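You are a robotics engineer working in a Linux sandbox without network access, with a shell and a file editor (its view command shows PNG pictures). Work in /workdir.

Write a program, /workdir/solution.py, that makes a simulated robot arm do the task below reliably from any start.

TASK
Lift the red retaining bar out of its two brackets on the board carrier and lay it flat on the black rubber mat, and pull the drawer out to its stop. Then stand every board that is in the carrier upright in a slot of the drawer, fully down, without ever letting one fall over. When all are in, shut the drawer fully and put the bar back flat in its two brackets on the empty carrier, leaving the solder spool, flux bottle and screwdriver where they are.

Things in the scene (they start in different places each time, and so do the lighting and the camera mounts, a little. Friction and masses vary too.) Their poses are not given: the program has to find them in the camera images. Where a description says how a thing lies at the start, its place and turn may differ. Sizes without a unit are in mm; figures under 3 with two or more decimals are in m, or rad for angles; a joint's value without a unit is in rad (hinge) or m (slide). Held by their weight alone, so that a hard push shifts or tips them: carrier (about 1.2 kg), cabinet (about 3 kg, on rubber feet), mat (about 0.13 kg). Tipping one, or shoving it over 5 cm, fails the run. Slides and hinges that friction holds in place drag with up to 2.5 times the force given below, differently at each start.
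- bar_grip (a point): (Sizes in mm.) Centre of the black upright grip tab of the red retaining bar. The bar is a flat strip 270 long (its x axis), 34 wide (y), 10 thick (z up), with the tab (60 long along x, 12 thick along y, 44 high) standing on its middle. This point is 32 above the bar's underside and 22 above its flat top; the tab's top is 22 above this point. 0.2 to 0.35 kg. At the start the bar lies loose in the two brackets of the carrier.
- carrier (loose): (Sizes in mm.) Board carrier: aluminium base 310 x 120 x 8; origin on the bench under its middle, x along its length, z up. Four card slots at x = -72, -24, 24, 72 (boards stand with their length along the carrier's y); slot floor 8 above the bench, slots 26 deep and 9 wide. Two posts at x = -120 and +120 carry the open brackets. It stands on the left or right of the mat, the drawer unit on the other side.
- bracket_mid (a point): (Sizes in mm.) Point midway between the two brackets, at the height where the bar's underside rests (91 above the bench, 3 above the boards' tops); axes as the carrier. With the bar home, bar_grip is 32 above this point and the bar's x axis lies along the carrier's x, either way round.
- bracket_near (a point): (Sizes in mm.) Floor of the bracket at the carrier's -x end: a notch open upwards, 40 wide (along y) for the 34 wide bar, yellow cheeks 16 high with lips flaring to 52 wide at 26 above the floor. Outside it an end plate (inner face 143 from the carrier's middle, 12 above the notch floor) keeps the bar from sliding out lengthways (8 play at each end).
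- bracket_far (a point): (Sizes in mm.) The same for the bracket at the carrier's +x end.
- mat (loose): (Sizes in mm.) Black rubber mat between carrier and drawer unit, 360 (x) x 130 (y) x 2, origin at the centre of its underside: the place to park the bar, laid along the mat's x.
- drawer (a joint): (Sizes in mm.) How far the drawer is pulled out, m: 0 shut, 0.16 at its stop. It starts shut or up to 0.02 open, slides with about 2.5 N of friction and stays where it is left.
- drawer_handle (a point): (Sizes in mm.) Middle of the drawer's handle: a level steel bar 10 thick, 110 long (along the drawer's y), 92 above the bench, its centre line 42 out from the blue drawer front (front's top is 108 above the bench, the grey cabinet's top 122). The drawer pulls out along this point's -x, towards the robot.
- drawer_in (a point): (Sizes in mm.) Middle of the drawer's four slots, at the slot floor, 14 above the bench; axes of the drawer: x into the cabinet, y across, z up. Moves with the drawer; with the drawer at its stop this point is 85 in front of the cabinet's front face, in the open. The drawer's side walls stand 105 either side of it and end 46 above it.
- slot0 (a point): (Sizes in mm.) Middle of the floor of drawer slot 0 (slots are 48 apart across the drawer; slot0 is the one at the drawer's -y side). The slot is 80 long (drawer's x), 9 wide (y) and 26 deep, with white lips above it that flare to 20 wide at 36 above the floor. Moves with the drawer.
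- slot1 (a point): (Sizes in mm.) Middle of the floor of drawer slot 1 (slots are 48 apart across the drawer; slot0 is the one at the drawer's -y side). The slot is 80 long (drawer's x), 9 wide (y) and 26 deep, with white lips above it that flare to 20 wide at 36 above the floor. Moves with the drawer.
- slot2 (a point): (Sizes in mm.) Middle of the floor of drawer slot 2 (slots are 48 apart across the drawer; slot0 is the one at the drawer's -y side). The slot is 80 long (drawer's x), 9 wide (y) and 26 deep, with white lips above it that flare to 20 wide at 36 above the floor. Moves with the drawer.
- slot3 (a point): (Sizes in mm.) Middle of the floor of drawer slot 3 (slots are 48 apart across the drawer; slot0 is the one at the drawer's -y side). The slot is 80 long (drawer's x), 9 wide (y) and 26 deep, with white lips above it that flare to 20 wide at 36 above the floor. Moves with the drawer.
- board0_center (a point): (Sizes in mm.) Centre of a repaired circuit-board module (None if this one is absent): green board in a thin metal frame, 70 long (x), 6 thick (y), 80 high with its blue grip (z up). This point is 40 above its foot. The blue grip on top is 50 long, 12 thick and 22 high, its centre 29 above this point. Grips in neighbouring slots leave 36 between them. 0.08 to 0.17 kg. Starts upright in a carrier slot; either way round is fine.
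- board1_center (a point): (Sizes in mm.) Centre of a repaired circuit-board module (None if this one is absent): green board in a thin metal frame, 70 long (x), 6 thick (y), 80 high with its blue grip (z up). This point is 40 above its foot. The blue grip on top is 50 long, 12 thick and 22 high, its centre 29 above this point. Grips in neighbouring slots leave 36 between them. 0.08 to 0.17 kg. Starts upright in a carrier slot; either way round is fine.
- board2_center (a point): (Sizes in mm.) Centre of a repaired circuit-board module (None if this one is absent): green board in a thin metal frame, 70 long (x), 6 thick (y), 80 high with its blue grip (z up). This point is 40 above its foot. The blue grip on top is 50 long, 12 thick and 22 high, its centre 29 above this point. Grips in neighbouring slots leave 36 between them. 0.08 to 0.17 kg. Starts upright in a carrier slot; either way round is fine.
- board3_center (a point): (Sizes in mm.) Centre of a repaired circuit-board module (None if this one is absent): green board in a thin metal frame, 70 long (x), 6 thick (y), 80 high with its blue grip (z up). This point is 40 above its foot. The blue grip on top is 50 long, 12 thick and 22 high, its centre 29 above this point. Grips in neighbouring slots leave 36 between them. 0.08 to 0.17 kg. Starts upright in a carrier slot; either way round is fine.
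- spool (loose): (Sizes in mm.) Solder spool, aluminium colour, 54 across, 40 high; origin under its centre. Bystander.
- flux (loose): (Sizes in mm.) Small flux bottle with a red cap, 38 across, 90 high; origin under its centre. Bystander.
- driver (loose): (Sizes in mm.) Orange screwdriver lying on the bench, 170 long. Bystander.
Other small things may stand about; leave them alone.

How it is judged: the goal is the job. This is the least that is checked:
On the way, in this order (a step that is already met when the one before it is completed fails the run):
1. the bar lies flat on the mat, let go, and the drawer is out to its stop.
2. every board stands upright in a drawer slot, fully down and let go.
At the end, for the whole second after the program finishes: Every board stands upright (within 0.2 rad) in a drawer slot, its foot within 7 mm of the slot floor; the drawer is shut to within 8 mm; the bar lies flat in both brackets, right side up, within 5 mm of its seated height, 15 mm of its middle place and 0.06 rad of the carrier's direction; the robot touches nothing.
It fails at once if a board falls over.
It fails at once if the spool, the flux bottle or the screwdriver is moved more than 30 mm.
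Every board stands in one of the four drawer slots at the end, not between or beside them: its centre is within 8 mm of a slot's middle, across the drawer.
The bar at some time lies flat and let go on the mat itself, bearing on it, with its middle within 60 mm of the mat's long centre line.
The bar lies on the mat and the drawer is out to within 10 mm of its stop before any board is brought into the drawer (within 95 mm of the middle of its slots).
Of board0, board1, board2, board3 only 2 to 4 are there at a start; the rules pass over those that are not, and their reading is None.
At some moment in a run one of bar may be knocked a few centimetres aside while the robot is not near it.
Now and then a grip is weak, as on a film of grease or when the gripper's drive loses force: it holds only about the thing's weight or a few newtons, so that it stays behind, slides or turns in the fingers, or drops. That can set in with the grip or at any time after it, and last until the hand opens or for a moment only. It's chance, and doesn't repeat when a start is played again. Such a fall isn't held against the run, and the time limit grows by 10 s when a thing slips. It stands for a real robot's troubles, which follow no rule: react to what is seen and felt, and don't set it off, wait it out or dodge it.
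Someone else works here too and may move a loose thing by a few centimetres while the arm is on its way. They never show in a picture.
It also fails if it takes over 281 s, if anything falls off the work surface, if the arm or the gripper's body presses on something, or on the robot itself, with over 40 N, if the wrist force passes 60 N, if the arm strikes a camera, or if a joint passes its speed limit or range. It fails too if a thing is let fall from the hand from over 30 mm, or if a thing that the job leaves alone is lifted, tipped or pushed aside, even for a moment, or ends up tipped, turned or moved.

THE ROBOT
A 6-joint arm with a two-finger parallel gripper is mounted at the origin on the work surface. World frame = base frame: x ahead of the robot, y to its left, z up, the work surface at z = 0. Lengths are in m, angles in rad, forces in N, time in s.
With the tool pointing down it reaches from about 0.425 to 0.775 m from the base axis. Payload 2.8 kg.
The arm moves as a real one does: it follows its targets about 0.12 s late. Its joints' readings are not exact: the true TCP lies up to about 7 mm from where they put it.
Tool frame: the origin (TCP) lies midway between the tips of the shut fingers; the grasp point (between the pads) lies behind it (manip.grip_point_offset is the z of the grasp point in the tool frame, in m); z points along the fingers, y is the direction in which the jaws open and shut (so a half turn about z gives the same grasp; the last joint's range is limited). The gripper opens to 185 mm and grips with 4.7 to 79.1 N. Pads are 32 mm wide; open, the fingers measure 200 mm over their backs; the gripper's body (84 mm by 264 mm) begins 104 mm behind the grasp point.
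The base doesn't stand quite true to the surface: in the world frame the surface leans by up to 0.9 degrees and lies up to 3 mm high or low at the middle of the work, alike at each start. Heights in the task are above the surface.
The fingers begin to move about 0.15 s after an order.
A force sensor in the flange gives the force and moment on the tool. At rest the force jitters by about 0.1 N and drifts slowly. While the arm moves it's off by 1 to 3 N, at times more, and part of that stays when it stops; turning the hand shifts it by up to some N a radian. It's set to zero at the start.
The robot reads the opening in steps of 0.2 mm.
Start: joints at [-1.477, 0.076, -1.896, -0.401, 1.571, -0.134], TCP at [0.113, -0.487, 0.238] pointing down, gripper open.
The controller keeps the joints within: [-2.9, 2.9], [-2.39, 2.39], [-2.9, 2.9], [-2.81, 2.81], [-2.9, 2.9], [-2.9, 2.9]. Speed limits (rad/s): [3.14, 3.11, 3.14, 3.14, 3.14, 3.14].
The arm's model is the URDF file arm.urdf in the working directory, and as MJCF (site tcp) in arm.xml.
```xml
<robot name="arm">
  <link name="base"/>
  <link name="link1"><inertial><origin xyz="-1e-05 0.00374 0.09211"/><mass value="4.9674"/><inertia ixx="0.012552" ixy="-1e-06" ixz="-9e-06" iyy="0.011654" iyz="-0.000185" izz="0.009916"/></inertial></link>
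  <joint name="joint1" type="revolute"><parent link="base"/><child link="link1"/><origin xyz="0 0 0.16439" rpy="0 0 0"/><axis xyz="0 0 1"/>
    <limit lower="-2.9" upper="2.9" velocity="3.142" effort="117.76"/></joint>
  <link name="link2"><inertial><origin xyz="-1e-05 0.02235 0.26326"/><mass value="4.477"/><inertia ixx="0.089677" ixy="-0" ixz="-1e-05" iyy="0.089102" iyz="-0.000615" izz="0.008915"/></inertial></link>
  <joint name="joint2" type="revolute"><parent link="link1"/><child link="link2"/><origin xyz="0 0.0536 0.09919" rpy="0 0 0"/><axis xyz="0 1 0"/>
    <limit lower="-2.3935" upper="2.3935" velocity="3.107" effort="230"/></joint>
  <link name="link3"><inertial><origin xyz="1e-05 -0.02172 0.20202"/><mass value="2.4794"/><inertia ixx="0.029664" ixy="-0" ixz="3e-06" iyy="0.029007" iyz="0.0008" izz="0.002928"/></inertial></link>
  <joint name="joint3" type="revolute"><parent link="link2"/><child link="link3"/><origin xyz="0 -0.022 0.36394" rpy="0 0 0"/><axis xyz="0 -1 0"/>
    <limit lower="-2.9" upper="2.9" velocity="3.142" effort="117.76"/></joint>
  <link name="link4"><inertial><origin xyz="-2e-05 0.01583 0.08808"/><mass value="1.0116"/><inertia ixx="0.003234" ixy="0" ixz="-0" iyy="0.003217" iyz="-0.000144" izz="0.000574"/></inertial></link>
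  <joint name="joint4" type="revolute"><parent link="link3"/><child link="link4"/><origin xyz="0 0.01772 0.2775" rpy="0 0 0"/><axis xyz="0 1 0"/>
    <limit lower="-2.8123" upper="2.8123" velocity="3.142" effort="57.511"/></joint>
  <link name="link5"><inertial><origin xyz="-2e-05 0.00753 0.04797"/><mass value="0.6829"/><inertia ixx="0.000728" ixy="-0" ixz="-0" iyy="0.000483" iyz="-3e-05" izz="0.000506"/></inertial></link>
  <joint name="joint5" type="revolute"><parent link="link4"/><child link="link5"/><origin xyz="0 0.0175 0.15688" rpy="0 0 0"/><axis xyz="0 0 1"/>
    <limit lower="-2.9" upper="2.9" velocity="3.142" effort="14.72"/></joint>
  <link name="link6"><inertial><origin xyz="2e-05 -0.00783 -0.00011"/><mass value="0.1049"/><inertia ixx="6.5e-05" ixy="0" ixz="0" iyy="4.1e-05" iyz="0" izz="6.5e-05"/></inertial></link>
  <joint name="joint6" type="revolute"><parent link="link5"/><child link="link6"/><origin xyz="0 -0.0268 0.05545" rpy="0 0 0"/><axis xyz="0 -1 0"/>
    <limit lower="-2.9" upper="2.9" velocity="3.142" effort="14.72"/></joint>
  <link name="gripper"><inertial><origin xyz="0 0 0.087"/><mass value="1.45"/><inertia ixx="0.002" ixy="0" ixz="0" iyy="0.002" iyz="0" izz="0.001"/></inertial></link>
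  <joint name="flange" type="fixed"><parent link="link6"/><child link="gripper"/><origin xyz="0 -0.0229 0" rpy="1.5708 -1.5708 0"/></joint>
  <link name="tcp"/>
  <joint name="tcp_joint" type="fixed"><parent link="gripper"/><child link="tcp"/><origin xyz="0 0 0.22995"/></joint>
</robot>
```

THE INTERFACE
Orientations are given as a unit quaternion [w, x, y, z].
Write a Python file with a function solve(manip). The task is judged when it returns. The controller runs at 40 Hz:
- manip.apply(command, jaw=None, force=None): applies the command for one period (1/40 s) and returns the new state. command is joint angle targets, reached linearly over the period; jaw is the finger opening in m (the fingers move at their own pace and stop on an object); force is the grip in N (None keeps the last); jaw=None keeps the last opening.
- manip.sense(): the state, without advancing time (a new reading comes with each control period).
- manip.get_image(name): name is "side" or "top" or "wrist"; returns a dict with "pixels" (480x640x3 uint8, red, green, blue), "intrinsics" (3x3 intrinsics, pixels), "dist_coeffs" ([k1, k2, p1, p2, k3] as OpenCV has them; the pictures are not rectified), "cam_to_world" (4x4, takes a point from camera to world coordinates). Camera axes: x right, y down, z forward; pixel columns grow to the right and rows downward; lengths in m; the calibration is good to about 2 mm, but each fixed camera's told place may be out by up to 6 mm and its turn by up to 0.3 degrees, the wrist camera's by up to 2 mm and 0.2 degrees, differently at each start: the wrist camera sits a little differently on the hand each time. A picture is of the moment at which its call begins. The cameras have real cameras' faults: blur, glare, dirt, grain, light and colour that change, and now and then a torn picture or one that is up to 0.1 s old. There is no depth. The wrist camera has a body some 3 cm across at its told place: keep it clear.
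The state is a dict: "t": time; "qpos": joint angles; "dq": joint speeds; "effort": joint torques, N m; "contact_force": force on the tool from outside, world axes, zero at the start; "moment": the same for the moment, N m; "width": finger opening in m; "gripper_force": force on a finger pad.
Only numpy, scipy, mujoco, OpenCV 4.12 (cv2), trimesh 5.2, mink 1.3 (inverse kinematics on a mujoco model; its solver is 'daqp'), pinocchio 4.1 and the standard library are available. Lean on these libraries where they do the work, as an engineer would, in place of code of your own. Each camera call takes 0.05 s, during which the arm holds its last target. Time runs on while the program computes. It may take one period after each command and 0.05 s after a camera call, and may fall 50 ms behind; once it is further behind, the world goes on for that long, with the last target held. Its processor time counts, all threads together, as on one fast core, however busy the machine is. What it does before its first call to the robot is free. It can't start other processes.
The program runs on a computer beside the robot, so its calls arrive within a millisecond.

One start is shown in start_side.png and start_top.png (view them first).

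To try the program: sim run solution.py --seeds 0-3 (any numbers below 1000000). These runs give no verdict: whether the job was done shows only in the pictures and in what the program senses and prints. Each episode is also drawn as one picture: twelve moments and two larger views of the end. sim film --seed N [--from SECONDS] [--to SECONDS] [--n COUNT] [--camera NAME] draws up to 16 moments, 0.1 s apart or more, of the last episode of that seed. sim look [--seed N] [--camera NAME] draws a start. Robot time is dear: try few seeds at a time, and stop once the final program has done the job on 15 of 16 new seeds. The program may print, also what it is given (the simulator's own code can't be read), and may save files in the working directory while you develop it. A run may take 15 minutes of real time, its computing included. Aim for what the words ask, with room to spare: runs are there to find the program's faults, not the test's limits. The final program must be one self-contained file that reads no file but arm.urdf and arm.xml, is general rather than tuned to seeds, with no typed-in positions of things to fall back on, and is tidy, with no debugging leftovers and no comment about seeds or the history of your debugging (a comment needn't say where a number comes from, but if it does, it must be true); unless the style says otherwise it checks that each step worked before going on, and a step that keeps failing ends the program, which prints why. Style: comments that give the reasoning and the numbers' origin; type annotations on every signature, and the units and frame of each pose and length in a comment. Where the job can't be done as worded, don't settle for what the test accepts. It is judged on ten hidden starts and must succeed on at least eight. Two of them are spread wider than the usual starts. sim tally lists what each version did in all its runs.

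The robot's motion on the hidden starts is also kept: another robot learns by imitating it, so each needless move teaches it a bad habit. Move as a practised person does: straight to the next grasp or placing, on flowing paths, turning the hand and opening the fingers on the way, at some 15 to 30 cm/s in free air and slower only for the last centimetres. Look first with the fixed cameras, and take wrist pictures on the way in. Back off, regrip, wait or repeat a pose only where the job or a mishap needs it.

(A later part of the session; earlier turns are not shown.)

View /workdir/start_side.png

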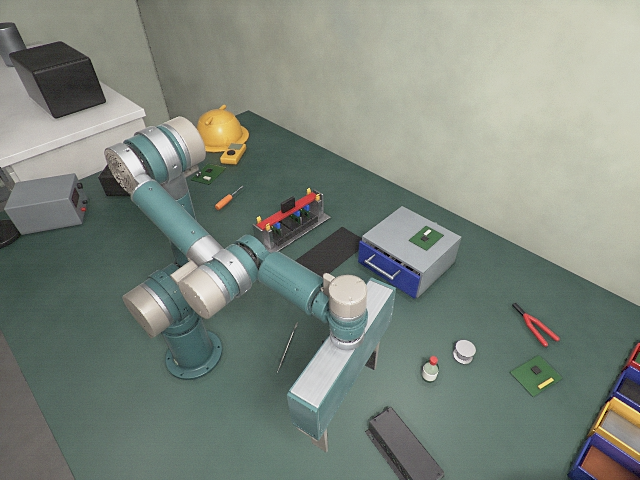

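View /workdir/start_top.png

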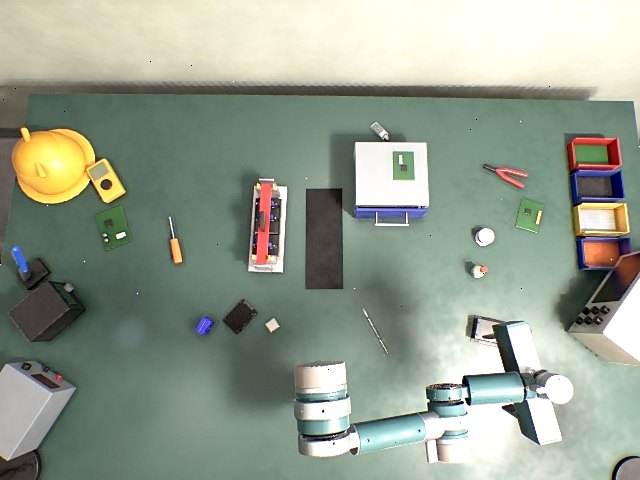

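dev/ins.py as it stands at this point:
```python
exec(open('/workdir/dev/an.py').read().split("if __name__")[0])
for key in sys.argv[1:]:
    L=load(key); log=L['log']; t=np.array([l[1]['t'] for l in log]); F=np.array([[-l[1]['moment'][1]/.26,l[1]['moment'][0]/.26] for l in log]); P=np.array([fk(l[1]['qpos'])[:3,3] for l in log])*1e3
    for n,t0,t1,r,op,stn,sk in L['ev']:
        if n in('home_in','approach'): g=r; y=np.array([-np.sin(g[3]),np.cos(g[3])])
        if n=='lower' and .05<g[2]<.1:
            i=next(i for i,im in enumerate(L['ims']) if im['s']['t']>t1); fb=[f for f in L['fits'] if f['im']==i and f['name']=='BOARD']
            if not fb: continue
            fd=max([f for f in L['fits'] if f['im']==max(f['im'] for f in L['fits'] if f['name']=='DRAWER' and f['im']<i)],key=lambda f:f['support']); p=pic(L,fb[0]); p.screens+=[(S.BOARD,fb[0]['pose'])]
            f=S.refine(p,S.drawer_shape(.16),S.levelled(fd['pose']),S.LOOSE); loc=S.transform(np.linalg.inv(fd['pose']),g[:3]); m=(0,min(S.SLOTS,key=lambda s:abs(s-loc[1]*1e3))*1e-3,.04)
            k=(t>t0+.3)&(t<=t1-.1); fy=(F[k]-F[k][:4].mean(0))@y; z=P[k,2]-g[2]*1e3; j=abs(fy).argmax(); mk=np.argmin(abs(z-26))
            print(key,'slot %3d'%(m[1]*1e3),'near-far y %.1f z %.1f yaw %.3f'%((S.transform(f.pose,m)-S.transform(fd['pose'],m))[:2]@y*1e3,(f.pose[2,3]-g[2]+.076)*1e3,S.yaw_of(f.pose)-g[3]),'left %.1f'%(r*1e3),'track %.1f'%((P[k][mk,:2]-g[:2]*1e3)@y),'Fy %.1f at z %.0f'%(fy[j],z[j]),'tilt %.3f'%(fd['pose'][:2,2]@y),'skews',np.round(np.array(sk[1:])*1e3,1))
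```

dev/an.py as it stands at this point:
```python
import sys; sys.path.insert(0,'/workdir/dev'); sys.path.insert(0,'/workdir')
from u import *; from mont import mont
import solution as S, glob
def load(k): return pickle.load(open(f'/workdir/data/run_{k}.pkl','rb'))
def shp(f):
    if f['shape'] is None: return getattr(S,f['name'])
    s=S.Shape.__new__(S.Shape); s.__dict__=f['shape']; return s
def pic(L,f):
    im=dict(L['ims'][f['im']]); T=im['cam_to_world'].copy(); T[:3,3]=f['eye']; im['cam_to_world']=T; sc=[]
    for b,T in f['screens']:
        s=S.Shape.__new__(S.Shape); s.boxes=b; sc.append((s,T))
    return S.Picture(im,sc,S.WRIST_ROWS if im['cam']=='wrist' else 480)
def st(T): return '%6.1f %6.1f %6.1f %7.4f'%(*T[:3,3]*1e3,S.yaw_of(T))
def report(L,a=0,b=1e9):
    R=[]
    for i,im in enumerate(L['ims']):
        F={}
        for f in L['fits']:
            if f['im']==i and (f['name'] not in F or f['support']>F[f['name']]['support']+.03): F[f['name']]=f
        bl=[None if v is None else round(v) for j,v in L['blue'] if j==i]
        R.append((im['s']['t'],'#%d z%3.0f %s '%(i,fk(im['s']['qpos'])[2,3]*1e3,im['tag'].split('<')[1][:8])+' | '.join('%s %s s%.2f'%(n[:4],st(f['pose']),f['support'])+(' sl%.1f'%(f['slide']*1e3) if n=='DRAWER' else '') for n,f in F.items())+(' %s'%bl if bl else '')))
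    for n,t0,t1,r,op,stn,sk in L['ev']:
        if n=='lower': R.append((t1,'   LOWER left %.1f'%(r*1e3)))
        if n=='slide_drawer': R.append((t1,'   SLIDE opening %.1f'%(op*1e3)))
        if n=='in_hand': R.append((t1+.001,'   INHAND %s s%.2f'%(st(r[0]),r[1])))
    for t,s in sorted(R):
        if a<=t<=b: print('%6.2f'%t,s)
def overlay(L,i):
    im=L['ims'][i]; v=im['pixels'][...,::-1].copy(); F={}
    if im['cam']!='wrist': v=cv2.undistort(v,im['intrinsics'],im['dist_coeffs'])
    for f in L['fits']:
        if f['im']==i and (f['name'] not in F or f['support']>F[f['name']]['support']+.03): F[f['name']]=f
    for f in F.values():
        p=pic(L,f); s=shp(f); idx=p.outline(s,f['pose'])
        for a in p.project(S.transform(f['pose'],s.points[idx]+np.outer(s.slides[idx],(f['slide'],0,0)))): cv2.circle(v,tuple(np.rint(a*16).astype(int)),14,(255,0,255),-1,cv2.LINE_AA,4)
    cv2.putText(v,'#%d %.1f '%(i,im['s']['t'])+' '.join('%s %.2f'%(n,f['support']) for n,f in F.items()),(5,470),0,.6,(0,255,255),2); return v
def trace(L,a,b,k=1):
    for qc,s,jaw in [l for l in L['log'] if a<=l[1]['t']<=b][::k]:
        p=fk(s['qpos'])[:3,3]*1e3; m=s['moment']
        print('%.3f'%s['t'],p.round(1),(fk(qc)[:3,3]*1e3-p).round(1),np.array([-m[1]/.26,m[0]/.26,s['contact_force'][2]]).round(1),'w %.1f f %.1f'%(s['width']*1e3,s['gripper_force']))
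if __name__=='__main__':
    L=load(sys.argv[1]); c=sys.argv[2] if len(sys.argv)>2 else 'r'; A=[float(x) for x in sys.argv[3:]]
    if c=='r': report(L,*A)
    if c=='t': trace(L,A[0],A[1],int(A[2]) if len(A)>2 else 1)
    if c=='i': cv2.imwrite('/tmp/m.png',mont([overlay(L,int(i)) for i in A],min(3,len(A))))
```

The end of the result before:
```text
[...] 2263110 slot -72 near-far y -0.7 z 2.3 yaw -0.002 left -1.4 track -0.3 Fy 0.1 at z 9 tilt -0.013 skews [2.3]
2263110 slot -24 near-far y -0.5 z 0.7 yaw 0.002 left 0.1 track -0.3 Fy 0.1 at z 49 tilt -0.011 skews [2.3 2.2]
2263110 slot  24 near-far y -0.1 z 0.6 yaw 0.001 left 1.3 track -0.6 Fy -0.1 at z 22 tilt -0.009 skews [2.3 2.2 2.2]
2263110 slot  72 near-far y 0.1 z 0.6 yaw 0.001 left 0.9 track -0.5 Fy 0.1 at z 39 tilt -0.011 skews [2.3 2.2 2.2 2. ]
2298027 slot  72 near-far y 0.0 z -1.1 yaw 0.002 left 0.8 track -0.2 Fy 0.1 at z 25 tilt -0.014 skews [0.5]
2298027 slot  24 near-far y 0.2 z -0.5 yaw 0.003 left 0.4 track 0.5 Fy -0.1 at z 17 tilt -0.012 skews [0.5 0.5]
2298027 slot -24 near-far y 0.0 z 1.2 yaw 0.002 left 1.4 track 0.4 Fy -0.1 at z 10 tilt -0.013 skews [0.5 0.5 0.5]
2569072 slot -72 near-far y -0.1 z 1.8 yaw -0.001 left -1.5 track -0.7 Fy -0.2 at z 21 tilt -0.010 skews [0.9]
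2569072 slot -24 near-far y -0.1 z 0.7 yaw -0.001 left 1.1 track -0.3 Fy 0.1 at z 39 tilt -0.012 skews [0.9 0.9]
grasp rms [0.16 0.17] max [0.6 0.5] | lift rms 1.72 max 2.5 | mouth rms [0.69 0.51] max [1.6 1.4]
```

```bash
cd /workdir; cat > dev/weak.py <<'E'
exec(open('/workdir/dev/an.py').read().split("if __name__")[0])
for key in sys.argv[1:] or [f[18:-4] for f in glob.glob('/workdir/data/run_*.pkl')]:
    L=load(key); log=L['log']; o=[]; run=0; prev=False
    for qc,s,jaw in log:
        h=jaw==0 and .008<s['width']<.0135; run=run+1 if h else 0
        w=run>4 and s['gripper_force']<13
        if w and not prev: o.append('t%.1f(+%.1f) z%.0f f%.1f w%.1f'%(s['t'],run*.025,fk(s['qpos'])[2,3]*1e3,s['gripper_force'],s['width']*1e3))
        prev=w
    if o: print(key,o)
E
python dev/weak.py; python - <<'E'
exec(open('/workdir/dev/an.py').read().split("if __name__")[0])
L=load(2500485); e=[e for e in L['ev'] if e[0]=='lower'][4]; report(L,e[1]-6,e[2]+1); trace(L,e[2]-1.2,e[2]+.2,3)
I=[i for i,m in enumerate(L['ims']) if e[1]-4.5<m['s']['t']<e[2]+1]; cv2.imwrite('/tmp/m.png',mont([overlay(L,i) for i in I[-6:]],3))
L=load(2569072); trace(L,16.4,17.6,2)
E
```

View /tmp/m.png

```text
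2569072 ['t16.9(+0.2) z60 f10.4 w12.1']
2556982 ['t36.1(+0.4) z64 f12.0 w12.1']
2364031 ['t28.3(+0.2) z65 f11.3 w11.9']
2500485 ['t51.0(+5.1) z68 f12.3 w11.9']
2199488 ['t28.3(+0.2) z59 f12.7 w11.9']
 44.38 #33 z180 approach CARR  507.6  266.6   -2.9  0.1117 s0.89 | BOAR  579.9  276.2    6.2  1.6844 s1.00 [5, 0, 0, 99]
 44.56 #34 z157 approach CARR  507.6  266.3   -1.7  0.1099 s0.90 | BOAR  579.8  276.6    6.1  1.6813 s0.99 [9, -1, -1, 99]
 45.86 #35 z 68 in_hand BOAR  578.8  276.5    8.8  1.6805 s0.75
 45.86    INHAND    0.7    0.1  -59.3 -0.0001 s0.75
 46.33 #36 z 79 in_hand BOAR  578.1  276.2   19.2  1.6805 s0.74
 46.33    INHAND    0.7   -0.0  -59.4 -0.0001 s0.74
 49.33 #37 z202 approach DRAW  552.1 -256.8   -7.3  0.0601 s0.81 sl-0.2
 49.51 #38 z178 approach DRAW  552.2 -256.8   -6.7  0.0639 s0.83 sl-0.9
 51.51    LOWER left -6.6
 51.83 #39 z 60 shown BOAR  556.3 -330.0    5.8  0.0737 s1.00
50.308 [ 556.6 -328.6   96. ] [-0.6 -0.2 -6.5] [-0.1  0.1 -1.4] w 11.9 f 20.0
50.383 [ 556.3 -328.8   91.9] [-0.4 -0.1 -6.1] [-0.1  0.  -1.5] w 11.9 f 20.0
50.458 [ 556.1 -328.9   87.9] [-0.2  0.  -5.8] [-0.1  0.  -0.9] w 11.9 f 20.0
50.533 [ 556.1 -328.9   84. ] [-0.1  0.  -5.7] [ 0.   0.1 -1.5] w 11.9 f 20.0
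50.608 [ 556.  -329.    80.2] [-0.   0.1 -5.3] [-0.   0.  -1.7] w 11.9 f 20.0
50.683 [ 556.  -328.9   76.5] [ 0.1  0.  -4.3] [-0.   0.  -2.1] w 11.9 f 20.0
50.758 [ 555.9 -328.9   73.3] [ 0.2 -0.1 -2.8] [ 0.   0.  -1.3] w 11.9 f 20.0
50.833 [ 555.8 -328.8   71. ] [ 0.2 -0.1 -1.7] [-0.1  0.1 -1.5] w 11.9 f 20.0
50.908 [ 555.9 -328.9   69.6] [ 0.1 -0.1 -1.5] [-0.   0.  -2.1] w 11.9 f 20.0
50.983 [ 556.1 -329.    68.7] [-0.   0.  -1.7] [ 0.1  0.5 -1.7] w 11.9 f 14.0
51.058 [ 556.4 -329.3   68.1] [-0.3  0.3 -2.2] [-0.1  0.6  1.3] w 11.9 f 11.6
51.133 [ 556.6 -329.4   67.3] [-0.5  0.4 -2.5] [-0.1  0.6  1.1] w 11.9 f 11.6
51.208 [ 556.5 -329.3   66. ] [-0.4  0.3 -2.4] [0.  0.  1.2] w 11.9 f 11.6
51.283 [ 556.4 -329.3   64.7] [-0.3  0.3 -2.2] [ 0.1 -0.6  1.3] w 12.1 f 11.6
51.358 [ 556.3 -329.2   63.4] [-0.2  0.2 -2. ] [ 0.  -0.5  0.6] w 12.1 f 11.6
51.433 [ 556.2 -329.2   62.2] [-0.1  0.1 -1.7] [ 0.  -0.5  1.3] w 11.9 f 11.6
51.508 [ 556.3 -329.2   61.3] [-0.2  0.2 -1.3] [-1.2  0.5  5.5] w 11.9 f 20.0
51.583 [ 556.4 -329.3   61. ] [ 1.3 -1.   3.1] [-0.4  0.3  3.8] w 11.9 f 20.0
51.658 [ 556.5 -329.3   61.1] [ 1.1 -0.8  2.7] [-0.8  0.7  6.7] w 11.9 f 20.0
16.400 [ 393.7 -348.7   60.2] [-0.2  0.  -0.2] [-0.3 -0.   1.1] w 38.0 f 0.0
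16.450 [ 393.8 -348.7   60.3] [-0.2  0.1 -0.2] [-0.3  0.   0.9] w 36.6 f 0.0
16.500 [ 393.8 -348.8   60.3] [-0.2  0.1 -0.2] [-0.3  0.   0.7] w 30.4 f 0.0
16.550 [ 393.8 -348.8   60.3] [-0.2  0.1 -0.2] [-0.3 -0.   0.7] w 22.1 f 0.0
16.600 [ 393.8 -348.8   60.3] [-0.2  0.1 -0.2] [-1.5  0.4  1.6] w 13.1 f 0.7
16.650 [ 393.8 -348.8   60.4] [-0.2  0.1 -0.2] [-0.1 -0.1 -0.2] w 11.9 f 20.0
16.700 [ 393.8 -348.8   60.4] [-0.2  0.1 -0.2] [-0.3 -0.   0.5] w 11.9 f 20.0
16.800 [ 393.8 -348.8   60.4] [-0.3  0.2  0.3] [-0.3 -0.1  0.4] w 11.9 f 20.0
16.850 [ 393.8 -348.8   60.4] [ 0.6 -0.8  2.3] [-0.3  0.   0.4] w 12.1 f 10.4
16.900 [ 393.8 -348.8   60.4] [-0.1  0.2 -0.3] [-0.2 -0.   0. ] w 12.1 f 9.2
16.950 [ 393.8 -348.8   60.4] [-0.1  0.2 -0.2] [-0.2 -0.1  0.3] w 12.1 f 9.1
17.000 [ 393.8 -348.8   60.4] [-0.1  0.2 -0.2] [-0.3 -0.1  0.3] w 12.1 f 9.1
17.050 [ 393.8 -348.8   60.4] [-0.1  0.2 -0.2] [-0.2 -0.   0.1] w 12.1 f 9.1
17.100 [ 393.8 -348.8   60.4] [-0.1  0.2 -0.2] [-0.2 -0.   0.2] w 12.1 f 9.1
17.150 [ 393.8 -348.8   60.4] [-0.1  0.2 -0.2] [-0.2 -0.   0.6] w 12.1 f 9.1
17.200 [ 393.8 -348.8   60.4] [-0.1  0.1 -0.2] [-0.2 -0.   0.5] w 12.1 f 9.1
17.250 [ 393.8 -348.8   60.4] [-0.1  0.1 -0.1] [-0.3 -0.   0.3] w 12.1 f 9.1
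17.300 [ 393.8 -348.8   60.4] [-0.1  0.1 -0.1] [-0.2 -0.1  0.5] w 12.1 f 9.1
17.350 [ 393.8 -348.8   60.4] [-0.   0.1 -0.1] [-0.2 -0.   0.3] w 12.1 f 9.1
17.400 [ 393.8 -348.8   60.4] [-0.1  0.1 -0.1] [-0.3 -0.   0.8] w 13.3 f 0.0
17.450 [ 393.8 -348.8   60.4] [-0.   0.1 -0.1] [-0.2  0.   0.7] w 19.5 f 0.0
17.500 [ 393.8 -348.8   60.4] [-0.   0.1 -0.1] [-0.3  0.1  0.9] w 27.9 f 0.0
17.550 [ 393.8 -348.8   60.4] [-0.   0.1 -0.1] [-0.3 -0.   0.7] w 34.4 f 0.0
17.600 [ 393.8 -348.8   60.4] [-0.1  0.2  0.3] [-0.2 -0.   1. ] w 36.8 f 0.0
```

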